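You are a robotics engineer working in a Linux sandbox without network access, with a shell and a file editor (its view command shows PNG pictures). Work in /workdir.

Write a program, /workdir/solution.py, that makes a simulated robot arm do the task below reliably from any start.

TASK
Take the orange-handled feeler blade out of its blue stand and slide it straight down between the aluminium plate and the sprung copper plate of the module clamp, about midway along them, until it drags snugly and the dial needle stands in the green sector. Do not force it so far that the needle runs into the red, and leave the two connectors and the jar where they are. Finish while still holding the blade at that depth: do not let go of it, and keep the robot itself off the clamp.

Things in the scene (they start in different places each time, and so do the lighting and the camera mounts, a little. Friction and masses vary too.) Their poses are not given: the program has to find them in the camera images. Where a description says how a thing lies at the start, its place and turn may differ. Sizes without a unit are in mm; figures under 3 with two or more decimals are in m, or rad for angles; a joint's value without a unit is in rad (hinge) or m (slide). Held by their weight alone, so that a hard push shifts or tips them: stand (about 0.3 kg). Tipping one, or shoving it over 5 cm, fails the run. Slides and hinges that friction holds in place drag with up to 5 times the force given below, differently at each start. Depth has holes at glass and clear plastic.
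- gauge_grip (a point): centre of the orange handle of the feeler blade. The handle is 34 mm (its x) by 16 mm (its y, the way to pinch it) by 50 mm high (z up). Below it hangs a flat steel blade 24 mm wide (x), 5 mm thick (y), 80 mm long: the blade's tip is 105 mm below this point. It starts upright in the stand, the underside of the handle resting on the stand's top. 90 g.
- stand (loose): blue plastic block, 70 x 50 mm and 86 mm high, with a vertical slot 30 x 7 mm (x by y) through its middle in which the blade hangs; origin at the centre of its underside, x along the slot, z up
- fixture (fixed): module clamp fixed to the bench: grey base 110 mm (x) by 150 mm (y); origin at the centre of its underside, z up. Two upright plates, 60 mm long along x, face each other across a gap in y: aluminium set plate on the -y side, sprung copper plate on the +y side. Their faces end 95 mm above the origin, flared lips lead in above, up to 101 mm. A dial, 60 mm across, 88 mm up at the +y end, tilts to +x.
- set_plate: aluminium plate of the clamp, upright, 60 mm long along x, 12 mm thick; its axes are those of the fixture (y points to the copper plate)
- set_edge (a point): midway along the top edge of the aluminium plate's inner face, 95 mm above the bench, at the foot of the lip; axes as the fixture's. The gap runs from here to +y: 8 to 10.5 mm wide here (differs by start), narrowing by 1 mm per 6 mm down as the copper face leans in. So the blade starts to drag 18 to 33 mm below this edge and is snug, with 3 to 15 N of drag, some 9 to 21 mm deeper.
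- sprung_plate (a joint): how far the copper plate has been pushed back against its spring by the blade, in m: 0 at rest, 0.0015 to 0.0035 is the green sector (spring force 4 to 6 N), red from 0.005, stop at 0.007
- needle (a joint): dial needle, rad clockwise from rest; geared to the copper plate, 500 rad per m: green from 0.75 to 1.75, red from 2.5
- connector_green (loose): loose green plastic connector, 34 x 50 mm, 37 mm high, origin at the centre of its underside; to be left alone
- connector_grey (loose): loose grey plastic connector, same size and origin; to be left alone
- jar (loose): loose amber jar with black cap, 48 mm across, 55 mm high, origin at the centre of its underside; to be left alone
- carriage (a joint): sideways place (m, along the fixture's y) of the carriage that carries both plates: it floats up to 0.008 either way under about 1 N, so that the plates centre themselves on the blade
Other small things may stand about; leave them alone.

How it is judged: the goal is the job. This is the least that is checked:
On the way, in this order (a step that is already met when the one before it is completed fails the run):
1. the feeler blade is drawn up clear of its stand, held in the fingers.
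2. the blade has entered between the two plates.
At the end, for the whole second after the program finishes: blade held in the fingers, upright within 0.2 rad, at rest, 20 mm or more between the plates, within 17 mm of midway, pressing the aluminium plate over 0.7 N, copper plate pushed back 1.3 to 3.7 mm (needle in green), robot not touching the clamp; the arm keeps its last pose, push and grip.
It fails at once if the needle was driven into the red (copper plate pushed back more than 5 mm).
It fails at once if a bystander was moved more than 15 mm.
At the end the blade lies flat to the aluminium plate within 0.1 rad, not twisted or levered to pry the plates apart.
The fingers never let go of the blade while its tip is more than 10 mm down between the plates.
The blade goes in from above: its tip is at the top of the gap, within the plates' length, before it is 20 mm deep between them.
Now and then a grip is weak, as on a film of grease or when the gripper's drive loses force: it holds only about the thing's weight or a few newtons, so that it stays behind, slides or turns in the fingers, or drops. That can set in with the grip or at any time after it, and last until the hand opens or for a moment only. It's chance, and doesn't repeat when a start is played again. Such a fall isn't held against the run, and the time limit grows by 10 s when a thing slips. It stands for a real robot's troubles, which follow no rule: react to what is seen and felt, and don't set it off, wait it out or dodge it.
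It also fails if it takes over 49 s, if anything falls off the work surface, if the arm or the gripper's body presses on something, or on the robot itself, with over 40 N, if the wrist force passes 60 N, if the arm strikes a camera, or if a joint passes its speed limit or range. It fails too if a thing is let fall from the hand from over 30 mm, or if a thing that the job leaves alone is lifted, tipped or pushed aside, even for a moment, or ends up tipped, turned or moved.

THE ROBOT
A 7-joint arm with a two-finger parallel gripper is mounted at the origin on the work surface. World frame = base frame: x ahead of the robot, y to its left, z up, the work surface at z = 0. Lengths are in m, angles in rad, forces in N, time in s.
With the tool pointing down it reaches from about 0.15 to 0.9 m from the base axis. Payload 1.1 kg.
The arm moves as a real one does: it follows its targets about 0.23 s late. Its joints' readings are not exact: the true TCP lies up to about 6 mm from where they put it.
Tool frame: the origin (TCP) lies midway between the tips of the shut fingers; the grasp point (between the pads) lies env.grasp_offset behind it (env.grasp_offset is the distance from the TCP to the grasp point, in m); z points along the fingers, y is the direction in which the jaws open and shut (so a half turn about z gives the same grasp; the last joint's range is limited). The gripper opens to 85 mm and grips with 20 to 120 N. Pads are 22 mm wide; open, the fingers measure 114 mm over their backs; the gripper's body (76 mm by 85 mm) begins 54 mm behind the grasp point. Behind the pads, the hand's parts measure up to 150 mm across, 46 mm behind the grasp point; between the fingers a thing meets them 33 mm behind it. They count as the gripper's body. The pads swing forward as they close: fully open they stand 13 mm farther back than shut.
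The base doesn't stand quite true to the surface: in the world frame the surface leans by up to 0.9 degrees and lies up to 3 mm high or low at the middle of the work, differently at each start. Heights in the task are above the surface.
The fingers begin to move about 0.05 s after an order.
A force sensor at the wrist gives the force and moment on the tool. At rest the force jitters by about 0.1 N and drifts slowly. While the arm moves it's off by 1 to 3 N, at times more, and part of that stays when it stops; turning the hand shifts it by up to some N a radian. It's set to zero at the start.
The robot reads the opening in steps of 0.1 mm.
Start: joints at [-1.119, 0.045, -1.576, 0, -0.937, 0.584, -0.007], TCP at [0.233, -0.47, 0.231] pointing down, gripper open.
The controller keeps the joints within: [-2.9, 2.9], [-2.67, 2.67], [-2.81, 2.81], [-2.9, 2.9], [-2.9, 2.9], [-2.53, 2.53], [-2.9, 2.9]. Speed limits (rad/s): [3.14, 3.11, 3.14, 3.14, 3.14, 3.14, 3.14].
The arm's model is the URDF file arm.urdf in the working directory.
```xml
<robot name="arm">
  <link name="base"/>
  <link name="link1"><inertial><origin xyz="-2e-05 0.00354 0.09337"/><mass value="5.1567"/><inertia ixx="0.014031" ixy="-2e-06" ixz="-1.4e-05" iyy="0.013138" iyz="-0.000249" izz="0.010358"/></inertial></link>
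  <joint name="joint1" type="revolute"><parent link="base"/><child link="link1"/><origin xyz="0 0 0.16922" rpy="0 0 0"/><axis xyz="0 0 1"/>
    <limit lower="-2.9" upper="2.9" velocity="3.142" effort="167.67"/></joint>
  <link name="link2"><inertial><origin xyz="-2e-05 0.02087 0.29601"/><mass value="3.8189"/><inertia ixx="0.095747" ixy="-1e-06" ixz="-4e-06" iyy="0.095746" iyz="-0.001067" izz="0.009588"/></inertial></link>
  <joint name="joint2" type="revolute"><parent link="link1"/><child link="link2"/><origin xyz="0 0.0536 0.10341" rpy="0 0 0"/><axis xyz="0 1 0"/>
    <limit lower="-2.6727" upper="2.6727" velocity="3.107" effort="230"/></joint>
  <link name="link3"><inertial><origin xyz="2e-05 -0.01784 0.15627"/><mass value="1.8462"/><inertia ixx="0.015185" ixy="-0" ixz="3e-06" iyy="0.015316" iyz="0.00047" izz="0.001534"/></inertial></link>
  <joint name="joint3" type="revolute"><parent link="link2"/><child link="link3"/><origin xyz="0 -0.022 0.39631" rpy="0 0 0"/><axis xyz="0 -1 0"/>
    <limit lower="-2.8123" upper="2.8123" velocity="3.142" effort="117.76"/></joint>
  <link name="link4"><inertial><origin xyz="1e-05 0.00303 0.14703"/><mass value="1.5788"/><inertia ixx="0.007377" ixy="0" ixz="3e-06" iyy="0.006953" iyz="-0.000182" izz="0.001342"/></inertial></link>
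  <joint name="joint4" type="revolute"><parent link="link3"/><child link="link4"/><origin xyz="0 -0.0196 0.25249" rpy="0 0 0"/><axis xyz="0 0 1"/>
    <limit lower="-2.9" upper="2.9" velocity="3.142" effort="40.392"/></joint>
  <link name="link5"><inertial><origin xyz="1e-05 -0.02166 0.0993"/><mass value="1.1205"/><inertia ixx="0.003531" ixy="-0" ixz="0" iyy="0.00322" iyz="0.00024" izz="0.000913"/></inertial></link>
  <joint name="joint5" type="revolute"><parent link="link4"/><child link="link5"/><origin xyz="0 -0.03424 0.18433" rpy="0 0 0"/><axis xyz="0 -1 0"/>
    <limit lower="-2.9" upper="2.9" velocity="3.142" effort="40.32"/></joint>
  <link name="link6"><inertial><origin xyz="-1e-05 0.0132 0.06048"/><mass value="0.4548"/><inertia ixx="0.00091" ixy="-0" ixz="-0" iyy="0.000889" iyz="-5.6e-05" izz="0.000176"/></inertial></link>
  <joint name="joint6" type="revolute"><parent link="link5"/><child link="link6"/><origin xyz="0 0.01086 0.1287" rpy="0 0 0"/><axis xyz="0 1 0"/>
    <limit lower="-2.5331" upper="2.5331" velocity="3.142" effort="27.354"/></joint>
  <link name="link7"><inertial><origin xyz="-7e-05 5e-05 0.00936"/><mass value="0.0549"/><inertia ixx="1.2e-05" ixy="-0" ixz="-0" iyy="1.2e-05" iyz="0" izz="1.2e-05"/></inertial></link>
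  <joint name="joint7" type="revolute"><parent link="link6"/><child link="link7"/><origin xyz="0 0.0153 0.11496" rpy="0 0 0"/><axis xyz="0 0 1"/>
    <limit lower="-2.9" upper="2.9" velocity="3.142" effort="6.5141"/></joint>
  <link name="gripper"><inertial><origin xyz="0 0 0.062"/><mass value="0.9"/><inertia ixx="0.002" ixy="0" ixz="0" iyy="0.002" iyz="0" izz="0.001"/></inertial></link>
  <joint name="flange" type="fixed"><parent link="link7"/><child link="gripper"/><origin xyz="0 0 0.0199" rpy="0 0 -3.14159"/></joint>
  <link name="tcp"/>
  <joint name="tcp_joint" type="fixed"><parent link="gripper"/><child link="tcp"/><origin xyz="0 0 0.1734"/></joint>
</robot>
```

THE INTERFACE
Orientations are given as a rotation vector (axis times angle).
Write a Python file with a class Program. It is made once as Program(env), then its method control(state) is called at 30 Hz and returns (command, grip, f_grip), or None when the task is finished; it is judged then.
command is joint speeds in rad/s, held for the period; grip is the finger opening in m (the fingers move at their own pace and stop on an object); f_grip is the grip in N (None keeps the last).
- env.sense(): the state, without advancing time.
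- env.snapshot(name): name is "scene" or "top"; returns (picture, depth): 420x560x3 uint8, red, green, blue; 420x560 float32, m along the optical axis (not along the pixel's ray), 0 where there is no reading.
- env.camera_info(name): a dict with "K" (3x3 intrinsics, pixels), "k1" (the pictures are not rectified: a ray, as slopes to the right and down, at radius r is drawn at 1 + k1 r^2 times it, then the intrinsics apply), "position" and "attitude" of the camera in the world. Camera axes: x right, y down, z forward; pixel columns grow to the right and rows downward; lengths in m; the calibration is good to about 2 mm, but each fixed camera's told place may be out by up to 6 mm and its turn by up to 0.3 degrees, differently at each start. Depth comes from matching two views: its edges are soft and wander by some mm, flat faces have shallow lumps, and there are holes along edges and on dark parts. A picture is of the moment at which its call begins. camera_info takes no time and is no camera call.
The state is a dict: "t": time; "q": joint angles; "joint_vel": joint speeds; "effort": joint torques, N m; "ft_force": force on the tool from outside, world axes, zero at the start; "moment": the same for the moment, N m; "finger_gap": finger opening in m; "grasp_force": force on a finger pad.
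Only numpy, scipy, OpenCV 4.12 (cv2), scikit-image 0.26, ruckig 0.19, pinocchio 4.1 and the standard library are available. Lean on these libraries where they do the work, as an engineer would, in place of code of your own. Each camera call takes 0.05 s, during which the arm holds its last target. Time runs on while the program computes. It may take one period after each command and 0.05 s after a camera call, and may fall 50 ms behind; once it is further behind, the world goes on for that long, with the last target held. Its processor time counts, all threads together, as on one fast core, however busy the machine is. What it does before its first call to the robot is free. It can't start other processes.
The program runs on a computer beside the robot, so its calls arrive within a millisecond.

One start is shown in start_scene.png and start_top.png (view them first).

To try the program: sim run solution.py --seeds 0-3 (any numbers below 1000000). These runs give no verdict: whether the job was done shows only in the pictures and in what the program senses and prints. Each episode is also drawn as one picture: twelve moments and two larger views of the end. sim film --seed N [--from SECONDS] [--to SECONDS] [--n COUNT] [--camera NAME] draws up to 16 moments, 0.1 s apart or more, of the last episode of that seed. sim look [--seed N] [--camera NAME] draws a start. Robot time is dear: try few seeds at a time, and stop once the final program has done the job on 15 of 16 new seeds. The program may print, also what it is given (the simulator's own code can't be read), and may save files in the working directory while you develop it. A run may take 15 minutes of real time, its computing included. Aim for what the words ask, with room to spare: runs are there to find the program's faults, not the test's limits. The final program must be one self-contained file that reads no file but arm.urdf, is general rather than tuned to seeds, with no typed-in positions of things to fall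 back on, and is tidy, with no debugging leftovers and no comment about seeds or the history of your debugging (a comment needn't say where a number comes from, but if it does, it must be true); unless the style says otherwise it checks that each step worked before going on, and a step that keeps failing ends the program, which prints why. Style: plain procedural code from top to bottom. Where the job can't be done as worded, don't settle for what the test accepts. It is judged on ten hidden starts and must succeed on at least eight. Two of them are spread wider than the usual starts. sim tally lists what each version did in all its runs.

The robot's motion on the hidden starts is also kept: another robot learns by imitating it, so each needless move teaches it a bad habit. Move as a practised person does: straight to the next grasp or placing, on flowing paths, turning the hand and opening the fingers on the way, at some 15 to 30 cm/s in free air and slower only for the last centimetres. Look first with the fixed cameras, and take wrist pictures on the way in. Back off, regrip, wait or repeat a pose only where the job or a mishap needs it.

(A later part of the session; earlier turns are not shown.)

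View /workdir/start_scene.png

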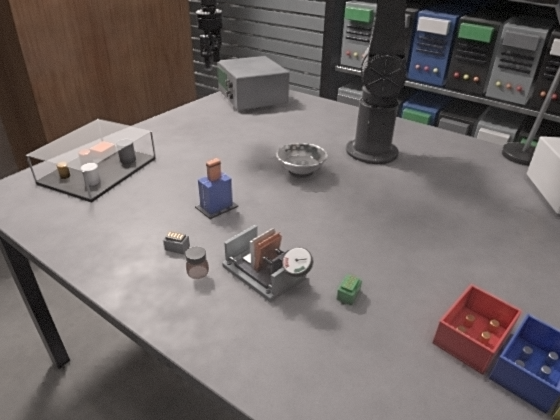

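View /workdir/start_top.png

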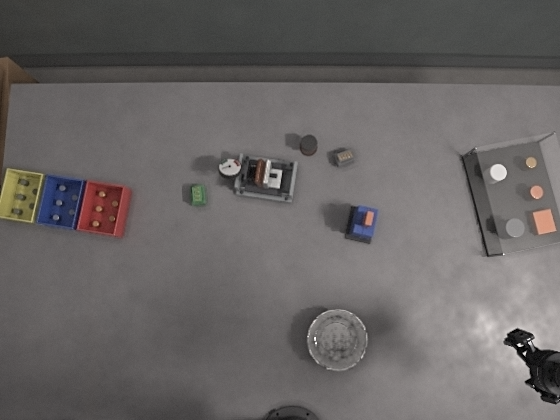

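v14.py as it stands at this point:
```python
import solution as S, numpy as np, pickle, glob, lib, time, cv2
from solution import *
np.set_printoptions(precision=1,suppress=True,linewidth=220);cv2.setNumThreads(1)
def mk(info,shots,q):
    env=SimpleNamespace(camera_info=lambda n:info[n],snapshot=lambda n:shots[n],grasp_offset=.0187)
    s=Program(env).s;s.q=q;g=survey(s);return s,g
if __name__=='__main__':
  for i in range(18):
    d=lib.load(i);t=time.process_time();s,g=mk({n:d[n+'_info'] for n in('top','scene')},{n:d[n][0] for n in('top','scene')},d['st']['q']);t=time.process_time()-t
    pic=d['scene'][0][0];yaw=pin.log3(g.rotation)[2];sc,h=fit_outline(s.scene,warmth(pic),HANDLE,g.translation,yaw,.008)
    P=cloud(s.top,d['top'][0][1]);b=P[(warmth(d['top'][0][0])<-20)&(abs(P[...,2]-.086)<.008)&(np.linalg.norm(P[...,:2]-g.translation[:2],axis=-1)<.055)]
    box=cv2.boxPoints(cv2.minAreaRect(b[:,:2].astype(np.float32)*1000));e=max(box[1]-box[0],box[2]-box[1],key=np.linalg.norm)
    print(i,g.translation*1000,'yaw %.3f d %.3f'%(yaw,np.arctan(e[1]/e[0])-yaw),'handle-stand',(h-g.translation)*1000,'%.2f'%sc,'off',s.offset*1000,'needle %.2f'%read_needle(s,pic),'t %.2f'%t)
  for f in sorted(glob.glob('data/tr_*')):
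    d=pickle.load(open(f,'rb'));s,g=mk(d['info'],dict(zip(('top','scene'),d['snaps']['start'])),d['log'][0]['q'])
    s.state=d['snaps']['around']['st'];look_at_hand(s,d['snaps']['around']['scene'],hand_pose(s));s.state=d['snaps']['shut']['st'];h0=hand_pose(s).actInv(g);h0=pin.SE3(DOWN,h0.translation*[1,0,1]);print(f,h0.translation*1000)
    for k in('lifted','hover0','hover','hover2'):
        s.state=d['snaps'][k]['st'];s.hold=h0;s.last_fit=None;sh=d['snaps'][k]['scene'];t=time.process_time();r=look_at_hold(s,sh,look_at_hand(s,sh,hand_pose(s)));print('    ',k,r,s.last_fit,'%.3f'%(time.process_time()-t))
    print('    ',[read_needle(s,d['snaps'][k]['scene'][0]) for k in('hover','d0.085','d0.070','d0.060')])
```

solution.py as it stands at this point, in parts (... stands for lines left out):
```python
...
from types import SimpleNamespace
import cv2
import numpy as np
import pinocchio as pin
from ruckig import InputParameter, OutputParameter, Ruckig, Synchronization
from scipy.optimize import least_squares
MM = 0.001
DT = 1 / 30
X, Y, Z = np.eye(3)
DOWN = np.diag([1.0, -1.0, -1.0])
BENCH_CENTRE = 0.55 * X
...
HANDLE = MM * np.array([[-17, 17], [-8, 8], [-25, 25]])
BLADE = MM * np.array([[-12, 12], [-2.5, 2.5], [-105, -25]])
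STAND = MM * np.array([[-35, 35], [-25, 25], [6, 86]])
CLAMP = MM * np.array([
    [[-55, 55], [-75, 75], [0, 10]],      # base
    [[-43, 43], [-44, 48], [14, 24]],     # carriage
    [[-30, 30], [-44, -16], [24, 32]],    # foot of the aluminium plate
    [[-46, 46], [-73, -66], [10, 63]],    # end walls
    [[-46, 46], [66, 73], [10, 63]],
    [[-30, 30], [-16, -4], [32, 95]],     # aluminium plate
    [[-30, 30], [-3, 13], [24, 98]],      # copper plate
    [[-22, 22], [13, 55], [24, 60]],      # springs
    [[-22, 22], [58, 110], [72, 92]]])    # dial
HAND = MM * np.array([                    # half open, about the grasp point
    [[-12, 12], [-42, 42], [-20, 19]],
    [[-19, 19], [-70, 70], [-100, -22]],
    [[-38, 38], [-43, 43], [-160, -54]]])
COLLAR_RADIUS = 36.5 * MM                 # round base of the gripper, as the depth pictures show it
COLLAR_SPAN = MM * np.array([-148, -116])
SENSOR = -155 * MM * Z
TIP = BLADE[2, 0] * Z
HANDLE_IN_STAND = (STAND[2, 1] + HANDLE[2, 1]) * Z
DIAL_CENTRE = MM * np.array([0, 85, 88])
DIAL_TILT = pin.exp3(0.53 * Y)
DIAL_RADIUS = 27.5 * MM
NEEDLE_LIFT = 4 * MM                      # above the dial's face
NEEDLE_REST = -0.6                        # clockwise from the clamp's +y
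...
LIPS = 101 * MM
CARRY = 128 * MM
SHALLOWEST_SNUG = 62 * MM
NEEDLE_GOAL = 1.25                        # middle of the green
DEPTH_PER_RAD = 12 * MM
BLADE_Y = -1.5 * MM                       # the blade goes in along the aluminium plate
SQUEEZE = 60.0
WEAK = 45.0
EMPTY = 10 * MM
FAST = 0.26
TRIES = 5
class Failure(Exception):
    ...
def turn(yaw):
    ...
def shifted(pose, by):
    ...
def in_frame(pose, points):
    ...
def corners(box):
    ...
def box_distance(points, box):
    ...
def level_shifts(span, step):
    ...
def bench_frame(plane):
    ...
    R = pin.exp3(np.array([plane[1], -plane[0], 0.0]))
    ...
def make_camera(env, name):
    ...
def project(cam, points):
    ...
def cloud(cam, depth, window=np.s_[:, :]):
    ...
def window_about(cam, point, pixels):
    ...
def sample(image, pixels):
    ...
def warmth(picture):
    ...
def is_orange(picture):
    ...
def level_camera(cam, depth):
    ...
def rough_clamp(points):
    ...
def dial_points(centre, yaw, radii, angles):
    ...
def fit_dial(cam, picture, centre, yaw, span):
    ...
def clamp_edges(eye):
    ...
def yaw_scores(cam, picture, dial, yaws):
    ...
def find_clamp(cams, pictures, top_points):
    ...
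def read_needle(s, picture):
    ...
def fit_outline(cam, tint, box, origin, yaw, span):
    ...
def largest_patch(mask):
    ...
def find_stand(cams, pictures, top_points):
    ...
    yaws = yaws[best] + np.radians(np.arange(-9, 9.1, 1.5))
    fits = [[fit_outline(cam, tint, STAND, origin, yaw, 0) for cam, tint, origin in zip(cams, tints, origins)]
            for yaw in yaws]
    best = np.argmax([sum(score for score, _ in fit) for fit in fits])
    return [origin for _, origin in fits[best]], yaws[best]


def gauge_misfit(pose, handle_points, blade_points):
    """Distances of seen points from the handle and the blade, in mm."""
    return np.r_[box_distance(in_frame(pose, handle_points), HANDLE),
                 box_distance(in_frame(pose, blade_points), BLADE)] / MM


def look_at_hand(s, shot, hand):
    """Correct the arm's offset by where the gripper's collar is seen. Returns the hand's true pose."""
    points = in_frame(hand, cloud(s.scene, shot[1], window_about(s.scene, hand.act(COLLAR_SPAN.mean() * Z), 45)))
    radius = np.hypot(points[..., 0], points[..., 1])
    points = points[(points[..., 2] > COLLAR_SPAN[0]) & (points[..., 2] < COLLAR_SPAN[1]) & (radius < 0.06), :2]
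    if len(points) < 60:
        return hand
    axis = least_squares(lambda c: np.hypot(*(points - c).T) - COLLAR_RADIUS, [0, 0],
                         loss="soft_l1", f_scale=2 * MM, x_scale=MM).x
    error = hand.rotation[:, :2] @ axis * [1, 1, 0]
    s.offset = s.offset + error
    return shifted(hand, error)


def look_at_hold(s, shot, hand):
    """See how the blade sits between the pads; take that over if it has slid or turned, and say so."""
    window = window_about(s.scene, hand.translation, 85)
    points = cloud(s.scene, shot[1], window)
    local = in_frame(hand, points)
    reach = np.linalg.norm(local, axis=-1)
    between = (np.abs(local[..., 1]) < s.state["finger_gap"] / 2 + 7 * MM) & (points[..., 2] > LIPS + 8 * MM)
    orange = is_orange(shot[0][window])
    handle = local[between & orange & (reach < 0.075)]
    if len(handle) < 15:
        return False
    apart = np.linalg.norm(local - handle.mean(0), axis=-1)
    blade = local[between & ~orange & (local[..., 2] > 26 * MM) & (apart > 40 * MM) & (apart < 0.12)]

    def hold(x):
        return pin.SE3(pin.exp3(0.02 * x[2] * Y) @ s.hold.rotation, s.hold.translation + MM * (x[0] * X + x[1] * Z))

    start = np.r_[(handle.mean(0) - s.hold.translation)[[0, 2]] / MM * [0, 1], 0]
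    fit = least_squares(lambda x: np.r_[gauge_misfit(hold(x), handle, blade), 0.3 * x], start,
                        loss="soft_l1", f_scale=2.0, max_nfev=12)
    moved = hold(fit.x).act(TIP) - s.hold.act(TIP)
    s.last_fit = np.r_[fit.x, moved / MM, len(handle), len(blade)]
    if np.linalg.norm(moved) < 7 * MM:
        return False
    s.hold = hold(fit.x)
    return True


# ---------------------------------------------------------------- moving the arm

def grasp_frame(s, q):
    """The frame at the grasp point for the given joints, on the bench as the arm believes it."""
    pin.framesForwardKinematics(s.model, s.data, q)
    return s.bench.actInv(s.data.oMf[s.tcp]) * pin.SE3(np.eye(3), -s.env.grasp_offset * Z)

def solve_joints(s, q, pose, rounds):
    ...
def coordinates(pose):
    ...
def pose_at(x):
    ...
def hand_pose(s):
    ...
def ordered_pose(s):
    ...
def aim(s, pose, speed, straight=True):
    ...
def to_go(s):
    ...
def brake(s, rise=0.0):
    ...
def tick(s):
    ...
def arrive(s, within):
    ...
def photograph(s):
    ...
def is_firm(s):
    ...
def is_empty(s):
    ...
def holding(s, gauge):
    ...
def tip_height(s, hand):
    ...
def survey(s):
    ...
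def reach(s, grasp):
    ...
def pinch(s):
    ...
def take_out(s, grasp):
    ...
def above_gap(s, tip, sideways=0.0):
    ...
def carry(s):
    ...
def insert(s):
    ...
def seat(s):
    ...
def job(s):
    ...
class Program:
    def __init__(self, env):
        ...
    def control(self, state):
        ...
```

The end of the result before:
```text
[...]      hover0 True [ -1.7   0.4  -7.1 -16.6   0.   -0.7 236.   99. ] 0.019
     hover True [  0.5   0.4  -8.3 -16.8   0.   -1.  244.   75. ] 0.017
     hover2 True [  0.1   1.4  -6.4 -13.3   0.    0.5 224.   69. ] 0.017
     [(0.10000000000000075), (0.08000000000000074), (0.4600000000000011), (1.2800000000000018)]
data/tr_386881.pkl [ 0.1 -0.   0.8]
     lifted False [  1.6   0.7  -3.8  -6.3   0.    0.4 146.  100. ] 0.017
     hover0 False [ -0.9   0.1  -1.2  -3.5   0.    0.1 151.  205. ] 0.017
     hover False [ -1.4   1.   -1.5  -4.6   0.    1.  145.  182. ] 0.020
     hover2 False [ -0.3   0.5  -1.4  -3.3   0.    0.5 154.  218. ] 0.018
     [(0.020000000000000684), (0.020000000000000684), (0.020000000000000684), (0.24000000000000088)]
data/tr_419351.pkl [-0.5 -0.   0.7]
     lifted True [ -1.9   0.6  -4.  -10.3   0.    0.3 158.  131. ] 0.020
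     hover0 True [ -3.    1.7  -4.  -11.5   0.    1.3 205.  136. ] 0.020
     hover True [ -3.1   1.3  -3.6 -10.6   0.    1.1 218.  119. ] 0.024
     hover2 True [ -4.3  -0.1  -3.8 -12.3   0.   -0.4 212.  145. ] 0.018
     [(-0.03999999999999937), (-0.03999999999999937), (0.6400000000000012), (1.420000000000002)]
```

```bash
cd /workdir; cat > v15.py <<'E'
from v14 import *
im=np.zeros((1200,1920,3),np.uint8);k=0
for f in sorted(glob.glob('data/tr_*')):
    d=pickle.load(open(f,'rb'));s,g=mk(d['info'],dict(zip(('top','scene'),d['snaps']['start'])),d['log'][0]['q'])
    if d['snaps']['hover']['st']['finger_gap']<.01: continue
    s.state=d['snaps']['hover0']['st'];shot=d['snaps']['hover0']['scene'];hand=look_at_hand(s,shot,hand_pose(s))
    w=window_about(s.scene,hand.translation,85);P=cloud(s.scene,shot[1],w);L=in_frame(hand,P);o=is_orange(shot[0][w]);m=(abs(L[...,0])<.038)&(abs(L[...,1])<.038)&(L[...,2]>-.03)&(L[...,2]<.118)
    for ax in(0,1):
        ox,oy=160+320*k,130+600*ax
        for b in(HANDLE,BLADE): cv2.rectangle(im,(int(ox+b[ax,0]*4000),int(oy-b[2,0]*4000)),(int(ox+b[ax,1]*4000),int(oy-b[2,1]*4000)),(0,120,0))
        for p,c in zip(L[m],o[m]): cv2.circle(im,(int(ox+p[ax]*4000),int(oy+p[2]*4000)),1,(0,140,255) if c else (255,255,255),-1)
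    v=in_frame(hand,s.scene.eye);cv2.putText(im,str(np.round(v/np.linalg.norm(v),1)),(320*k+20,610),0,.6,(0,255,255));k+=1
cv2.imwrite('t.png',im)
E
python3 v15.py
```

View /workdir/t.png

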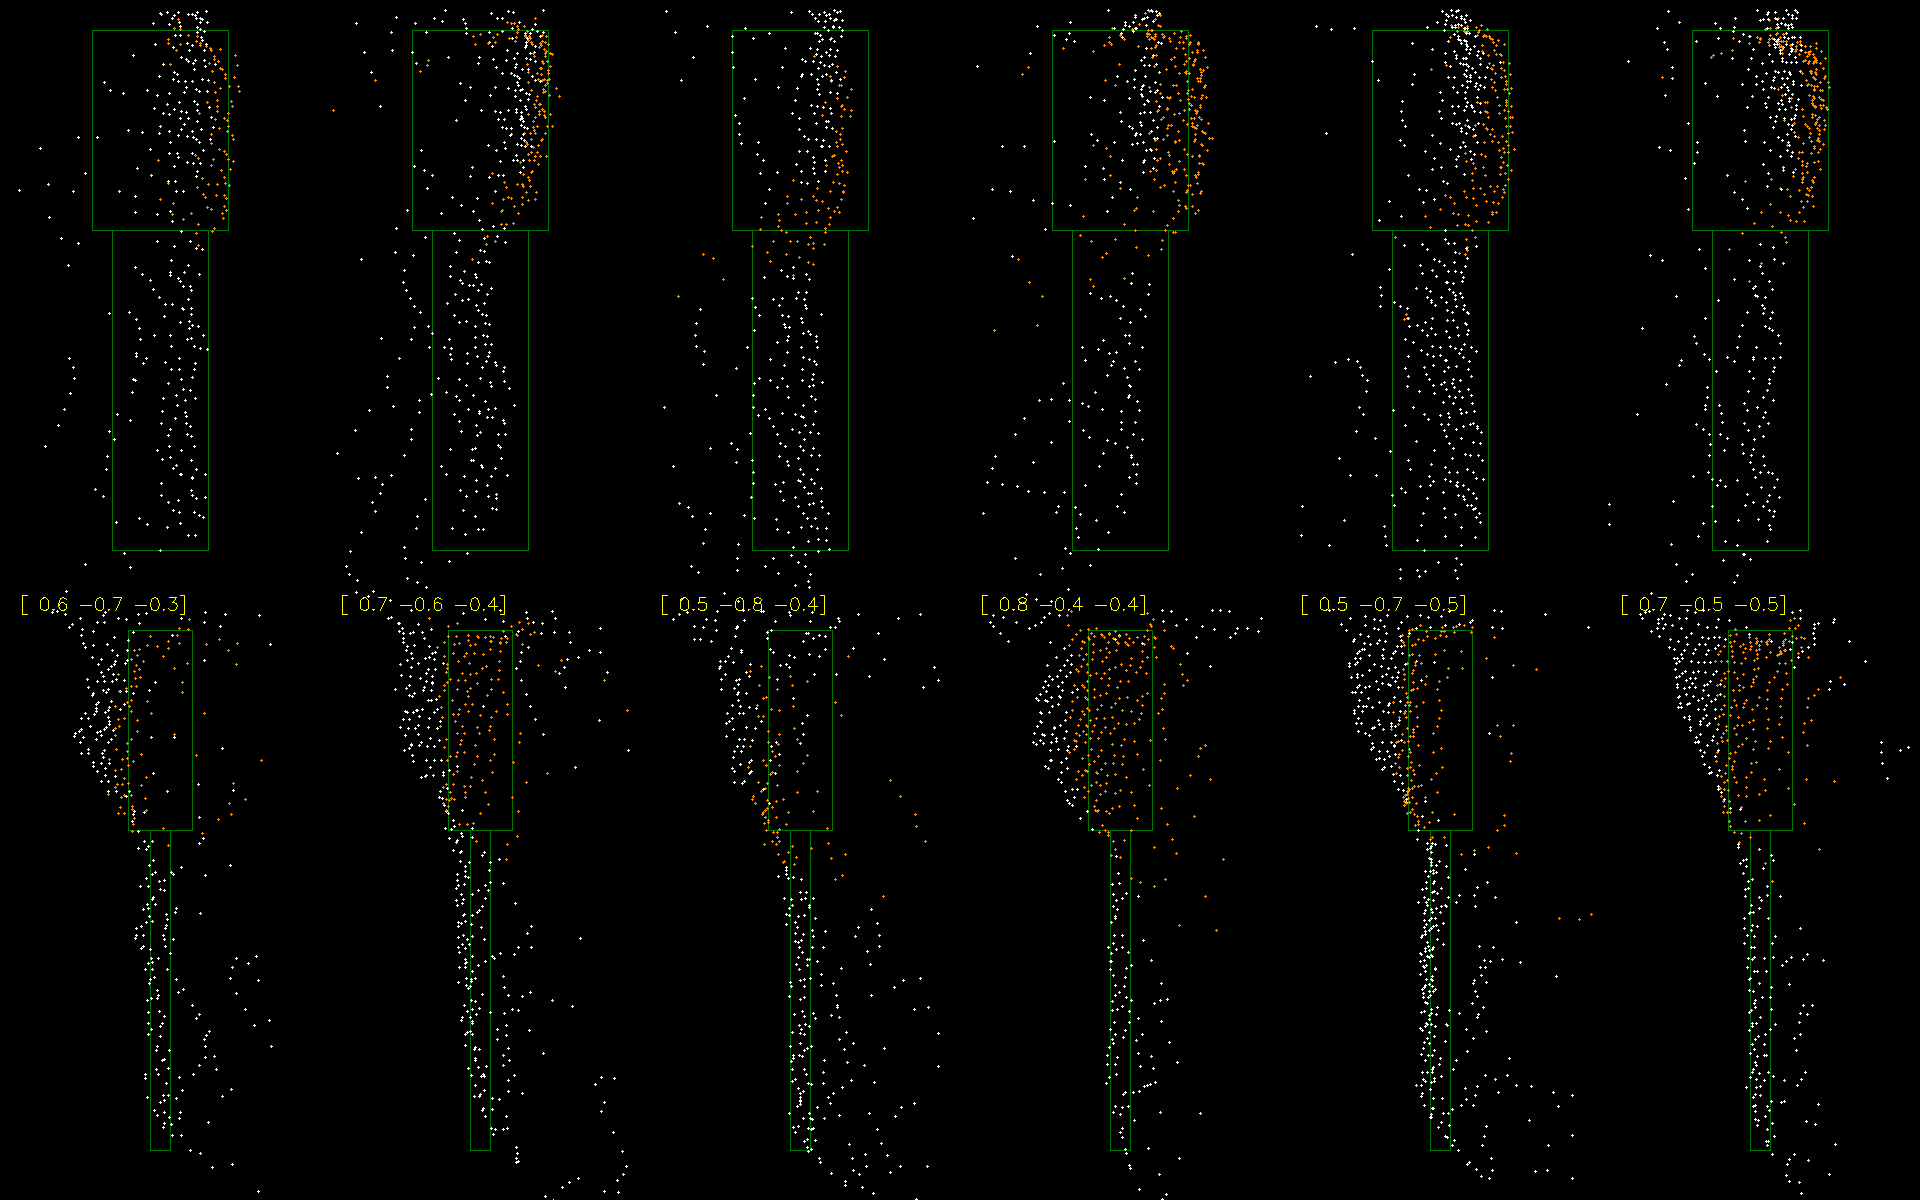

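```bash
cd /workdir; python3 - <<'E'
s=open('solution.py').read()
a=s.index('def look_at_hold');b=s.index('# ---------------------------------------------------------------- moving')
s=s[:a]+'''def see_hold(s, shot, hand):
    """The blade's pose in the hand as seen: it can only slide and turn in the plane of the pads."""
    window = window_about(s.scene, hand.translation, 85)
    points = cloud(s.scene, shot[1], window)
    local = in_frame(hand, points)
    between = (np.abs(local[..., 1]) < s.state["finger_gap"] / 2 + 3 * MM) & (points[..., 2] > LIPS + 8 * MM)
    orange = is_orange(shot[0][window])
    handle = local[between & orange & (np.linalg.norm(local, axis=-1) < 0.075)]
    if len(handle) < 15:
        return s.hold
    middle = np.median(handle, 0)
    apart = np.linalg.norm(local - middle, axis=-1)
    blade = local[between & ~orange & (local[..., 2] > 26 * MM) & (apart > 42 * MM) & (apart < 0.105)]
    R, centre = s.hold.rotation, s.hold.translation
    if len(blade) > 30:
        dx, dz, x, z = cv2.fitLine(blade[:, ::2].astype(np.float32) / MM, cv2.DIST_FAIR, 0, 0.01, 0.001)[:, 0]
        on_axis = MM * np.array([x, 0, z])
        turned = np.arctan(dx / dz) - np.arctan(R[0, 2] / R[2, 2])
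        R = pin.exp3(float(turned) * Y) @ R
        centre = on_axis + R[:, 2] * ((middle - on_axis) @ R[:, 2])
    slides = MM * np.arange(-40, 40.5)
    inside = box_distance((handle - centre) @ R - slides[:, None, None] * Z, HANDLE)
    return pin.SE3(R, centre + R[:, 2] * slides[np.minimum(np.abs(inside), 6 * MM).sum(1).argmin()])


def look_at_hold(s, shot, hand):
    """If the blade has clearly slid or turned between the pads, take its new pose over and say so."""
    seen = see_hold(s, shot, hand)
    across, _, along = np.abs(s.hold.actInv(seen).act(TIP) - TIP)
    moved = along > 5 * MM or across > 9 * MM
    if moved:
        s.hold = seen
    return moved


'''+s[b:]
open('solution.py','w').write(s)
s=open('v14.py').read()
s=s.replace("r=look_at_hold(s,sh,look_at_hand(s,sh,hand_pose(s)));print('    ',k,r,s.last_fit,","r=h0.actInv(see_hold(s,sh,look_at_hand(s,sh,hand_pose(s))));print('    ',k,r.translation*1000,(r.act(TIP)-TIP)*1000,'%.3f'%pin.log3(r.rotation)[1],").replace("for i in range(18)","for i in range(0)")
open('v14.py','w').write(s)
E
OMP_NUM_THREADS=1 OPENBLAS_NUM_THREADS=1 python3 v14.py | sed 's/np.float64//g'
```

```text
data/tr_357280.pkl [ 3.7 -0.   0.8]
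     lifted [14.2  0.  -2.5] [-10.4   0.    0.4] 0.237 0.014
     hover0 [ 0.5  0.  -2.8] [ 1.7  0.  -2.7] -0.012 0.010
     hover [-1.2  0.  -1.6] [-3.9  0.  -1.6] 0.026 0.008
     hover2 [-2.1  0.  -2. ] [ 2.2  0.  -1.9] -0.041 0.009
     [(0.020000000000000684), (0.020000000000000684), (0.2600000000000009), (0.7600000000000013)]
data/tr_375057.pkl [ 0.3 -0.   0.8]
     lifted [-2.4 -0.   1.4] [-4.9  0.   1.5] 0.024 0.011
     hover0 [-8.5  0.  -2.3] [ 2.8  0.  -1.7] -0.107 0.012
     hover [-5.8 -0.   0.8] [-0.4  0.   0.9] -0.052 0.010
     hover2 [-6.9  0.  -0.6] [-0.1  0.  -0.4] -0.064 0.011
     [(0.10000000000000075), (0.06000000000000072), (0.08000000000000074), (0.7400000000000013)]
data/tr_377213.pkl [-1.2  0.   0.7]
     lifted [0. 0. 0.] [0. 0. 0.] 0.000 0.008
     hover0 [0. 0. 0.] [0. 0. 0.] 0.000 0.007
     hover [0. 0. 0.] [0. 0. 0.] 0.000 0.008
     hover2 [0. 0. 0.] [0. 0. 0.] 0.000 0.008
     [(-0.03999999999999937), (-0.03999999999999937), (-0.03999999999999937), (-0.03999999999999937)]
data/tr_379353.pkl [-0.4 -0.   0.9]
     lifted [ 5.4  0.  -5.6] [-2.1  0.  -5.3] 0.071 0.010
     hover0 [ 0.3  0.  -6.8] [ 1.5  0.  -6.8] -0.011 0.012
     hover [-5.1  0.  -5.5] [ 3.6  0.  -5.1] -0.083 0.010
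     hover2 [-4.9  0.  -4.7] [ 2.2  0.  -4.5] -0.067 0.010
     [(6.661338147750939e-16), (6.661338147750939e-16), (0.4800000000000011), (1.0600000000000016)]
data/tr_381068.pkl [ 4.8 -0.   0.9]
     lifted [0. 0. 0.] [0. 0. 0.] 0.000 0.007
     hover0 [0. 0. 0.] [0. 0. 0.] 0.000 0.008
     hover [0. 0. 0.] [0. 0. 0.] 0.000 0.006
     hover2 [0. 0. 0.] [0. 0. 0.] 0.000 0.006
     [(0.08000000000000074), (0.08000000000000074), (0.08000000000000074), (0.08000000000000074)]
data/tr_384437.pkl [3.2 0.  0.9]
     lifted [ 0.   0.  -0.1] [ 3.6  0.  -0. ] -0.034 0.012
     hover0 [ 6.9  0.  -1. ] [-14.2   0.    1.1] 0.202 0.011
     hover [-9.2  0.  -0.7] [-7.1  0.  -0.7] -0.020 0.011
     hover2 [-12.9   0.   -3.5] [-3.2  0.  -3.1] -0.093 0.010
     [(0.10000000000000075), (0.08000000000000074), (0.4600000000000011), (1.2800000000000018)]
data/tr_386881.pkl [ 0.1 -0.   0.8]
     lifted [ 7.9  0.  -2.1] [ 0.7  0.  -1.9] 0.068 0.013
     hover0 [-8.3  0.  -0.3] [7.4 0.  0.9] -0.150 0.014
     hover [-0.5  0.  -1.4] [ 5.1  0.  -1.2] -0.053 0.013
     hover2 [-1.8 -0.   0.9] [5.4 0.  1.2] -0.069 0.013
     [(0.020000000000000684), (0.020000000000000684), (0.020000000000000684), (0.24000000000000088)]
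data/tr_419351.pkl [-0.5 -0.   0.7]
     lifted [ 1.6  0.  -1. ] [ 0.3  0.  -0.9] 0.013 0.008
     hover0 [-1.2  0.  -2.1] [-1.3  0.  -2.1] 0.002 0.008
     hover [-0.9  0.  -1. ] [-1.  0. -1.] 0.001 0.010
     hover2 [-7.1  0.  -0.7] [ 0.1  0.  -0.4] -0.069 0.012
     [(-0.03999999999999937), (-0.03999999999999937), (0.6400000000000012), (1.420000000000002)]
```

```bash
cd /workdir; python3 - <<'E'
s=open('solution.py').read()
a=s.index('    R, centre = s.hold.rotation, s.hold.translation');b=s.index('def look_at_hold')
s=s[:a]+'''    across = np.cross(Y, s.hold.rotation[:, 2]) @ s.hold.rotation

    def hold(x):
        return pin.SE3(pin.exp3(0.02 * x[2] * Y) @ s.hold.rotation, s.hold.translation + MM * np.array([x[0], 0, x[1]]))

    def misfit(x):
        return np.r_[handle_misfit(hold(x), handle), 0.4 * in_frame(hold(x), blade) @ across / MM, 0.2 * x]

    start = [0, (middle - s.hold.translation)[2] / MM, 0]
    return hold(least_squares(misfit, start, loss="soft_l1", f_scale=2.0, max_nfev=12).x)


'''+s[b:]
a=s.index('def gauge_misfit');b=s.index('def look_at_hand')
s=s[:a]+'''def handle_misfit(pose, points):
    """Distances in mm of seen points from the handle, whose edges the depth picture rounds off."""
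    return box_distance(in_frame(pose, points), HANDLE) / MM + 1.5


'''+s[b:]
open('solution.py','w').write(s)
E
OMP_NUM_THREADS=1 OPENBLAS_NUM_THREADS=1 python3 v14.py | sed 's/np.float64//g' | grep -v '\[(' | grep -v '0. 0. 0.'
```

```text
data/tr_357280.pkl [ 3.7 -0.   0.8]
     lifted [1.5 0.  1.3] [-1.3  0.   1.4] 0.027 0.016
     hover0 [-2.   0.  -0.6] [ 2.2  0.  -0.6] -0.040 0.017
     hover [-3.8  0.  -0.2] [-3.4  0.  -0.2] -0.004 0.016
     hover2 [-2.1  0.  -0.7] [ 1.   0.  -0.6] -0.030 0.012
data/tr_375057.pkl [ 0.3 -0.   0.8]
     lifted [-5.2  0.  -0.8] [-4.1  0.  -0.8] -0.010 0.018
     hover0 [-0.4 -0.   1. ] [-3.6  0.   1. ] 0.030 0.019
     hover [-0.7 -0.   1.4] [-3.8  0.   1.4] 0.030 0.019
     hover2 [-1.5 -0.   1. ] [-3.6  0.   1. ] 0.020 0.014
data/tr_377213.pkl [-1.2  0.   0.7]
data/tr_379353.pkl [-0.4 -0.   0.9]
     lifted [-2.   0.  -7.2] [ 0.5  0.  -7.2] -0.024 0.020
     hover0 [-4.2  0.  -7.6] [ 1.7  0.  -7.4] -0.056 0.021
     hover [-2.9  0.  -7.2] [ 1.9  0.  -7. ] -0.046 0.019
     hover2 [-2.9  0.  -6.7] [ 0.1  0.  -6.7] -0.028 0.020
data/tr_381068.pkl [ 4.8 -0.   0.9]
data/tr_384437.pkl [3.2 0.  0.9]
     lifted [ 0.5  0.  -0.6] [ 1.7  0.  -0.6] -0.011 0.016
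     hover0 [0.8 0.  0.4] [-8.1  0.   0.8] 0.084 0.017
     hover [2.7 0.  0.5] [-11.3   0.    1.4] 0.134 0.017
     hover2 [ 2.   0.  -0.5] [-8.8  0.   0.1] 0.103 0.015
data/tr_386881.pkl [ 0.1 -0.   0.8]
     lifted [3.9 0.  0.8] [2.5 0.  0.8] 0.013 0.016
     hover0 [0.8 0.  1.1] [3.2 0.  1.1] -0.023 0.016
     hover [0.9 0.  0.2] [3.5 0.  0.2] -0.025 0.017
     hover2 [1.7 0.  0.5] [3.2 0.  0.5] -0.014 0.018
data/tr_419351.pkl [-0.5 -0.   0.7]
     lifted [ 0.5  0.  -0.1] [-0.8  0.  -0.1] 0.013 0.024
     hover0 [-0.6  0.  -0.5] [-3.2  0.  -0.4] 0.025 0.019
     hover [-0.9  0.  -0.2] [-2.   0.  -0.2] 0.010 0.021
     hover2 [-2.3 -0.   0.6] [-3.9  0.   0.7] 0.016 0.018
```

```bash
cd /workdir; python3 - <<'E'
s=open('solution.py').read()
a=s.index('    across, _, along = np.abs');b=s.index('# ---------------------------------------------------------------- moving')
s=s[:a]+'''    shift = s.hold.actInv(seen).act(TIP) - TIP
    if abs(shift[0]) > 14 * MM or abs(shift[1]) > 1.5 * MM:
        s.hold = seen
    elif abs(shift[2]) > 4 * MM:
        s.hold = s.hold * pin.SE3(np.eye(3), shift[2] * Z)
    else:
        return False
    return True


'''+s[b:]
open('solution.py','w').write(s)
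E
cat > wrap.py <<'E'

import pickle as _pk, time as _tm, inspect as _in
_P=Program;_rn=read_needle;_lh=look_at_hand;_sh=see_hold;EV=[]
np.set_printoptions(precision=1,suppress=True,linewidth=200)
def read_needle(s,p):
    a=_rn(s,p)
    if hasattr(s,'hold'): EV.append('%.1f:%s@%.0f'%(s.state['t'],'None' if a is None else '%.2f'%a,1000*tip_height(s,hand_pose(s))))
    return a
def look_at_hand(s,shot,hand):
    r=_lh(s,shot,hand);EV.append('%.1f:hand%s'%(s.state['t'],(r.translation-hand.translation)[:2]*1000));return r
def see_hold(s,shot,hand):
    r=_sh(s,shot,hand);d=s.hold.actInv(r);EV.append('%.1f:hold%s/%.2f'%(s.state['t'],(d.act(TIP)-TIP)*1000,np.linalg.norm(pin.log3(d.rotation))));return r
class Program(_P):
    def __init__(self,env):
        self.log=[];self.shots=[];self.ph=None;self.weak=False
        def snap(n):
            r=env.snapshot(n);self.shots.append((n,self.s.state['t'],r));return r
        super().__init__(SimpleNamespace(sense=env.sense,snapshot=snap,camera_info=env.camera_info,grasp_offset=env.grasp_offset))
    def control(self,st):
        s=self.s;r=super().control(st);g=self.steps;ph=[]
        while g is not None and g.gi_frame is not None: ph.append(g.gi_code.co_name);last=g;g=g.gi_yieldfrom
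        ph='/'.join(p for p in ph if p not in('job','tick','seat','arrive'))
        if ph!=self.ph: EV.append('\n  %.1f %s'%(st['t'],ph));self.ph=ph
        w=1<st['grasp_force']<45 and s.opening==0
        if w and not self.weak: EV.append('%.1f:WEAK%.0f'%(st['t'],st['grasp_force']))
        if self.weak and not w: EV.append('%.1f:end%.0f'%(st['t'],st['grasp_force']))
        self.weak=w
        if hasattr(s,'hold'):
            self.log.append(dict(st,ph=ph,T=hand_pose(s).homogeneous,Tc=ordered_pose(s).homogeneous,hold=s.hold.homogeneous,cmd=None if r is None else r[0]))
            r=inject(self,st,r,ph)
        if r is None:
            key='%d'%(s.env.camera_info('top')['position'][0]*1e6);print(key,' '.join(EV))
            I=[l for l in self.log if l['ph']=='insert']
            if I:
                R=s.clamp.rotation;F=np.array([l['ft_force'] for l in I])@R;M=np.array([l['moment'] for l in I])@R;G=[s.clamp.actInv(pin.SE3(l['T']@l['hold'])).act(TIP)*1000 for l in I]
                k=max(5,int(np.argmax([g[2]<108 for g in G])));F-=F[k-5:k].mean(0);M-=M[k-5:k].mean(0);lip=[i for i,g in enumerate(G) if 88<g[2]<106] or [0]
                print('  END tip',G[-1],'F',F[-5:].mean(0),'side %.1f [%.1f %.1f] Mz %.2f My %.2f'%(M[-3:,0].mean()/.26,M[k:,0].min()/.26,M[k:,0].max()/.26,M[-3:,2].mean(),M[-3:,1].mean()),'lip Fz %.1f y'%F[lip,2].max(),G[lip[0]][:2],'grip %.0f'%st['grasp_force'],'tcpz %.0f'%(1000*hand_pose(s).act(.0187*Z)[2]))
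            _pk.dump(dict(log=self.log,shots=self.shots+[('scene',st['t'],s.env.snapshot('scene'))],info={n:s.env.camera_info(n) for n in('top','scene')},clamp=s.clamp.homogeneous if hasattr(s,'clamp') else None),open('data/run_%s.pkl'%key,'wb'))
        return r
def inject(self,st,r,ph): return r
E
cat solution.py wrap.py > dev.py; sim run dev.py --seeds 0-3
```

```text
seed 0: ran (10.32 s, 0.16 s of it while the program computed)
  peaks (forces smoothed over 0.04 s; joint_speed as a share of its limit): {'wrist_N': 7.25, 'joint_speed': 0.29}
  printed:
    The blade is snug and the needle is in the green.
    386881 
      0.0 reach 1.6:hand[-0.5  0.3] 
      2.7 take_out/pinch 2.9:WEAK34 3.0:end61 
      3.0 take_out 3.7:hold[-6.7  0.   1.9]/0.06 
      3.7 carry 5.1:hand[-1.4 -0.8] 5.1:hold[ 2.5  0.  -0.1]/0.02 
      5.3 insert 6.7:0.02@84 6.9:0.02@76 7.2:0.02@70 7.4:0.04@67 7.7:0.14@63 7.9:0.36@59 8.2:0.58@55 8.4:0.86@51 8.7:1.04@49 8.9:1.16@48 
      8.9 
      END tip [ 1.1 -2.1 47.7] F [-1.   2.8  3.6] side 1.5 [-2.7 1.5] Mz 0.12 My 0.03 lip Fz 0.2 y [ 0.3 -2.1] grip 60 tcpz 137
seed 1: ran (10.44 s, 0.14 s of it while the program computed)
  peaks (forces smoothed over 0.04 s; joint_speed as a share of its limit): {'wrist_N': 5.88, 'joint_speed': 0.34}
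  printed:
    The blade is snug and the needle is in the green.
    384437 
      0.0 reach 2.8:hand[-3.4  3.9] 
      3.9 take_out/pinch 4.2:WEAK41 4.2:end60 
      4.3 take_out 4.9:hold[4.2 0.  0. ]/0.04 
      4.9 carry 6.2:hand[-0.2 -1. ] 6.2:hold[-4.8  0.  -0.8]/0.04 
      6.4 insert 7.8:0.08@84 8.0:0.10@76 8.3:0.48@71 8.5:0.84@67 8.8:1.18@63 9.0:1.18@63 
      9.0 
      END tip [ 0.6 -1.9 63. ] F [-0.1  0.   3. ] side -0.2 [-0.4 0.2] Mz -0.09 My -0.00 lip Fz 0.8 y [ 0.6 -0.8] grip 59 tcpz 152
seed 2: ran (11.32 s, 0.12 s of it while the program computed)
  peaks (forces smoothed over 0.04 s; joint_speed as a share of its limit): {'wrist_N': 9.13, 'joint_speed': 0.21}
  printed:
    The blade is snug and the needle is in the green.
    377213 
      0.0 reach 1.9:hand[0.  0.8] 
      3.0 take_out/pinch 3.2:WEAK38 3.3:end60 
      3.3 take_out 
      4.6 take_out/pinch 
      4.8 take_out 5.5:hold[-3.5  0.  -0.8]/0.02 
      5.5 carry 6.6:hand[ 0.4 -0.2] 6.6:hold[-2.3  0.   1.1]/0.01 
      6.8 insert 8.2:-0.08@84 8.4:-0.06@76 8.7:-0.08@70 8.9:0.16@67 9.2:0.44@63 9.4:0.72@59 9.7:1.06@55 9.9:1.20@54 
      9.9 
      END tip [ 0.6 -1.2 53.8] F [-0.1  0.5  2.4] side -0.2 [-0.2 1.4] Mz -0.08 My 0.03 lip Fz 0.7 y [ 0.4 -1.7] grip 59 tcpz 143
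seed 3: ran (11.64 s, 0.14 s of it while the program computed)
  peaks (forces smoothed over 0.04 s; joint_speed as a share of its limit): {'wrist_N': 8.59, 'joint_speed': 0.51}
  printed:
    The blade is snug and the needle is in the green.
    375057 
      0.0 reach 2.5:hand[ 1.4 -2.3] 
      3.6 take_out/pinch 3.8:WEAK36 3.9:end61 
      3.9 take_out 4.6:hold[-0.1  0.  -0.8]/0.04 
      4.6 carry 5.4:hand[-3.   0.8] 5.4:hold[-0.1  0.  -0.6]/0.01 
      5.6 insert 7.0:0.10@85 7.2:0.08@77 7.5:0.10@71 7.7:0.30@68 8.0:0.60@64 8.2:0.84@59 8.5:1.02@57 8.7:1.14@55 9.0:1.14@55 9.2:1.16@55 9.5:1.16@55 9.7:1.16@55 10.0:1.16@55 10.2:1.18@55 
      10.2 
      END tip [ 0.5 -1.1 54.6] F [0.9 2.5 2.9] side 1.5 [-1.5 3.7] Mz 0.10 My -0.20 lip Fz 1.9 y [ 0.  -1.1] grip 60 tcpz 144
seed 0 drawn, picture: /workdir/pics/film_32_0.png
seed 1 drawn, picture: /workdir/pics/film_32_1.png
seed 2 drawn, picture: /workdir/pics/film_32_2.png
seed 3 drawn, picture: /workdir/pics/film_32_3.png
4 run
```

View /workdir/pics/film_32_2.png

```bash
cd /workdir; cat > plot.py <<'E'
import pickle,sys,numpy as np,cv2
rows=[]
for k in sys.argv[1:]:
    d=pickle.load(open('data/run_%s.pkl'%k,'rb'));L=d['log'];t=np.array([l['t'] for l in L]);p=np.array([l['T'][:3,3] for l in L]);R=d['clamp'][:3,:3]
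    v=np.gradient(p,t,axis=0);im=np.full((400,1800,3),255,np.uint8);sx=1350/max(t[-1],11)
    def pl(x,y,c): cv2.polylines(im,[np.c_[x,y].astype(np.int32)],False,c,1,cv2.LINE_AA)
    for y in range(0,400,50): pl([0,1350],[y,y],(225,225,225))
    for x in range(int(t[-1])+1): pl([x*sx]*2,[0,400],(225,225,225))
    pl(t*sx,350-np.linalg.norm(v,axis=1)*1000,(0,0,0));pl(t*sx,350-p[:,2]*1000,(255,0,0));pl(t*sx,350-np.array([l['grasp_force'] for l in L]),(0,160,0))
    pl(t*sx,350-np.array([l['ft_force'][2] for l in L])*10,(0,0,255));pl(t*sx,350-np.array([l['moment']@R[:,0] for l in L])/.26*10,(255,0,255));pl(t*sx,350-np.array([l['finger_gap'] for l in L])*1000,(0,200,200))
    pl(1650+p[:,1]*500,390-p[:,2]*1000,(255,0,0));pl(1650+p[:,1]*500,390-p[:,0]*500,(0,0,255));rows.append(im)
cv2.imwrite('t.png',np.vstack(rows))
E
python3 plot.py 386881 384437 377213 375057
```

View /workdir/t.png

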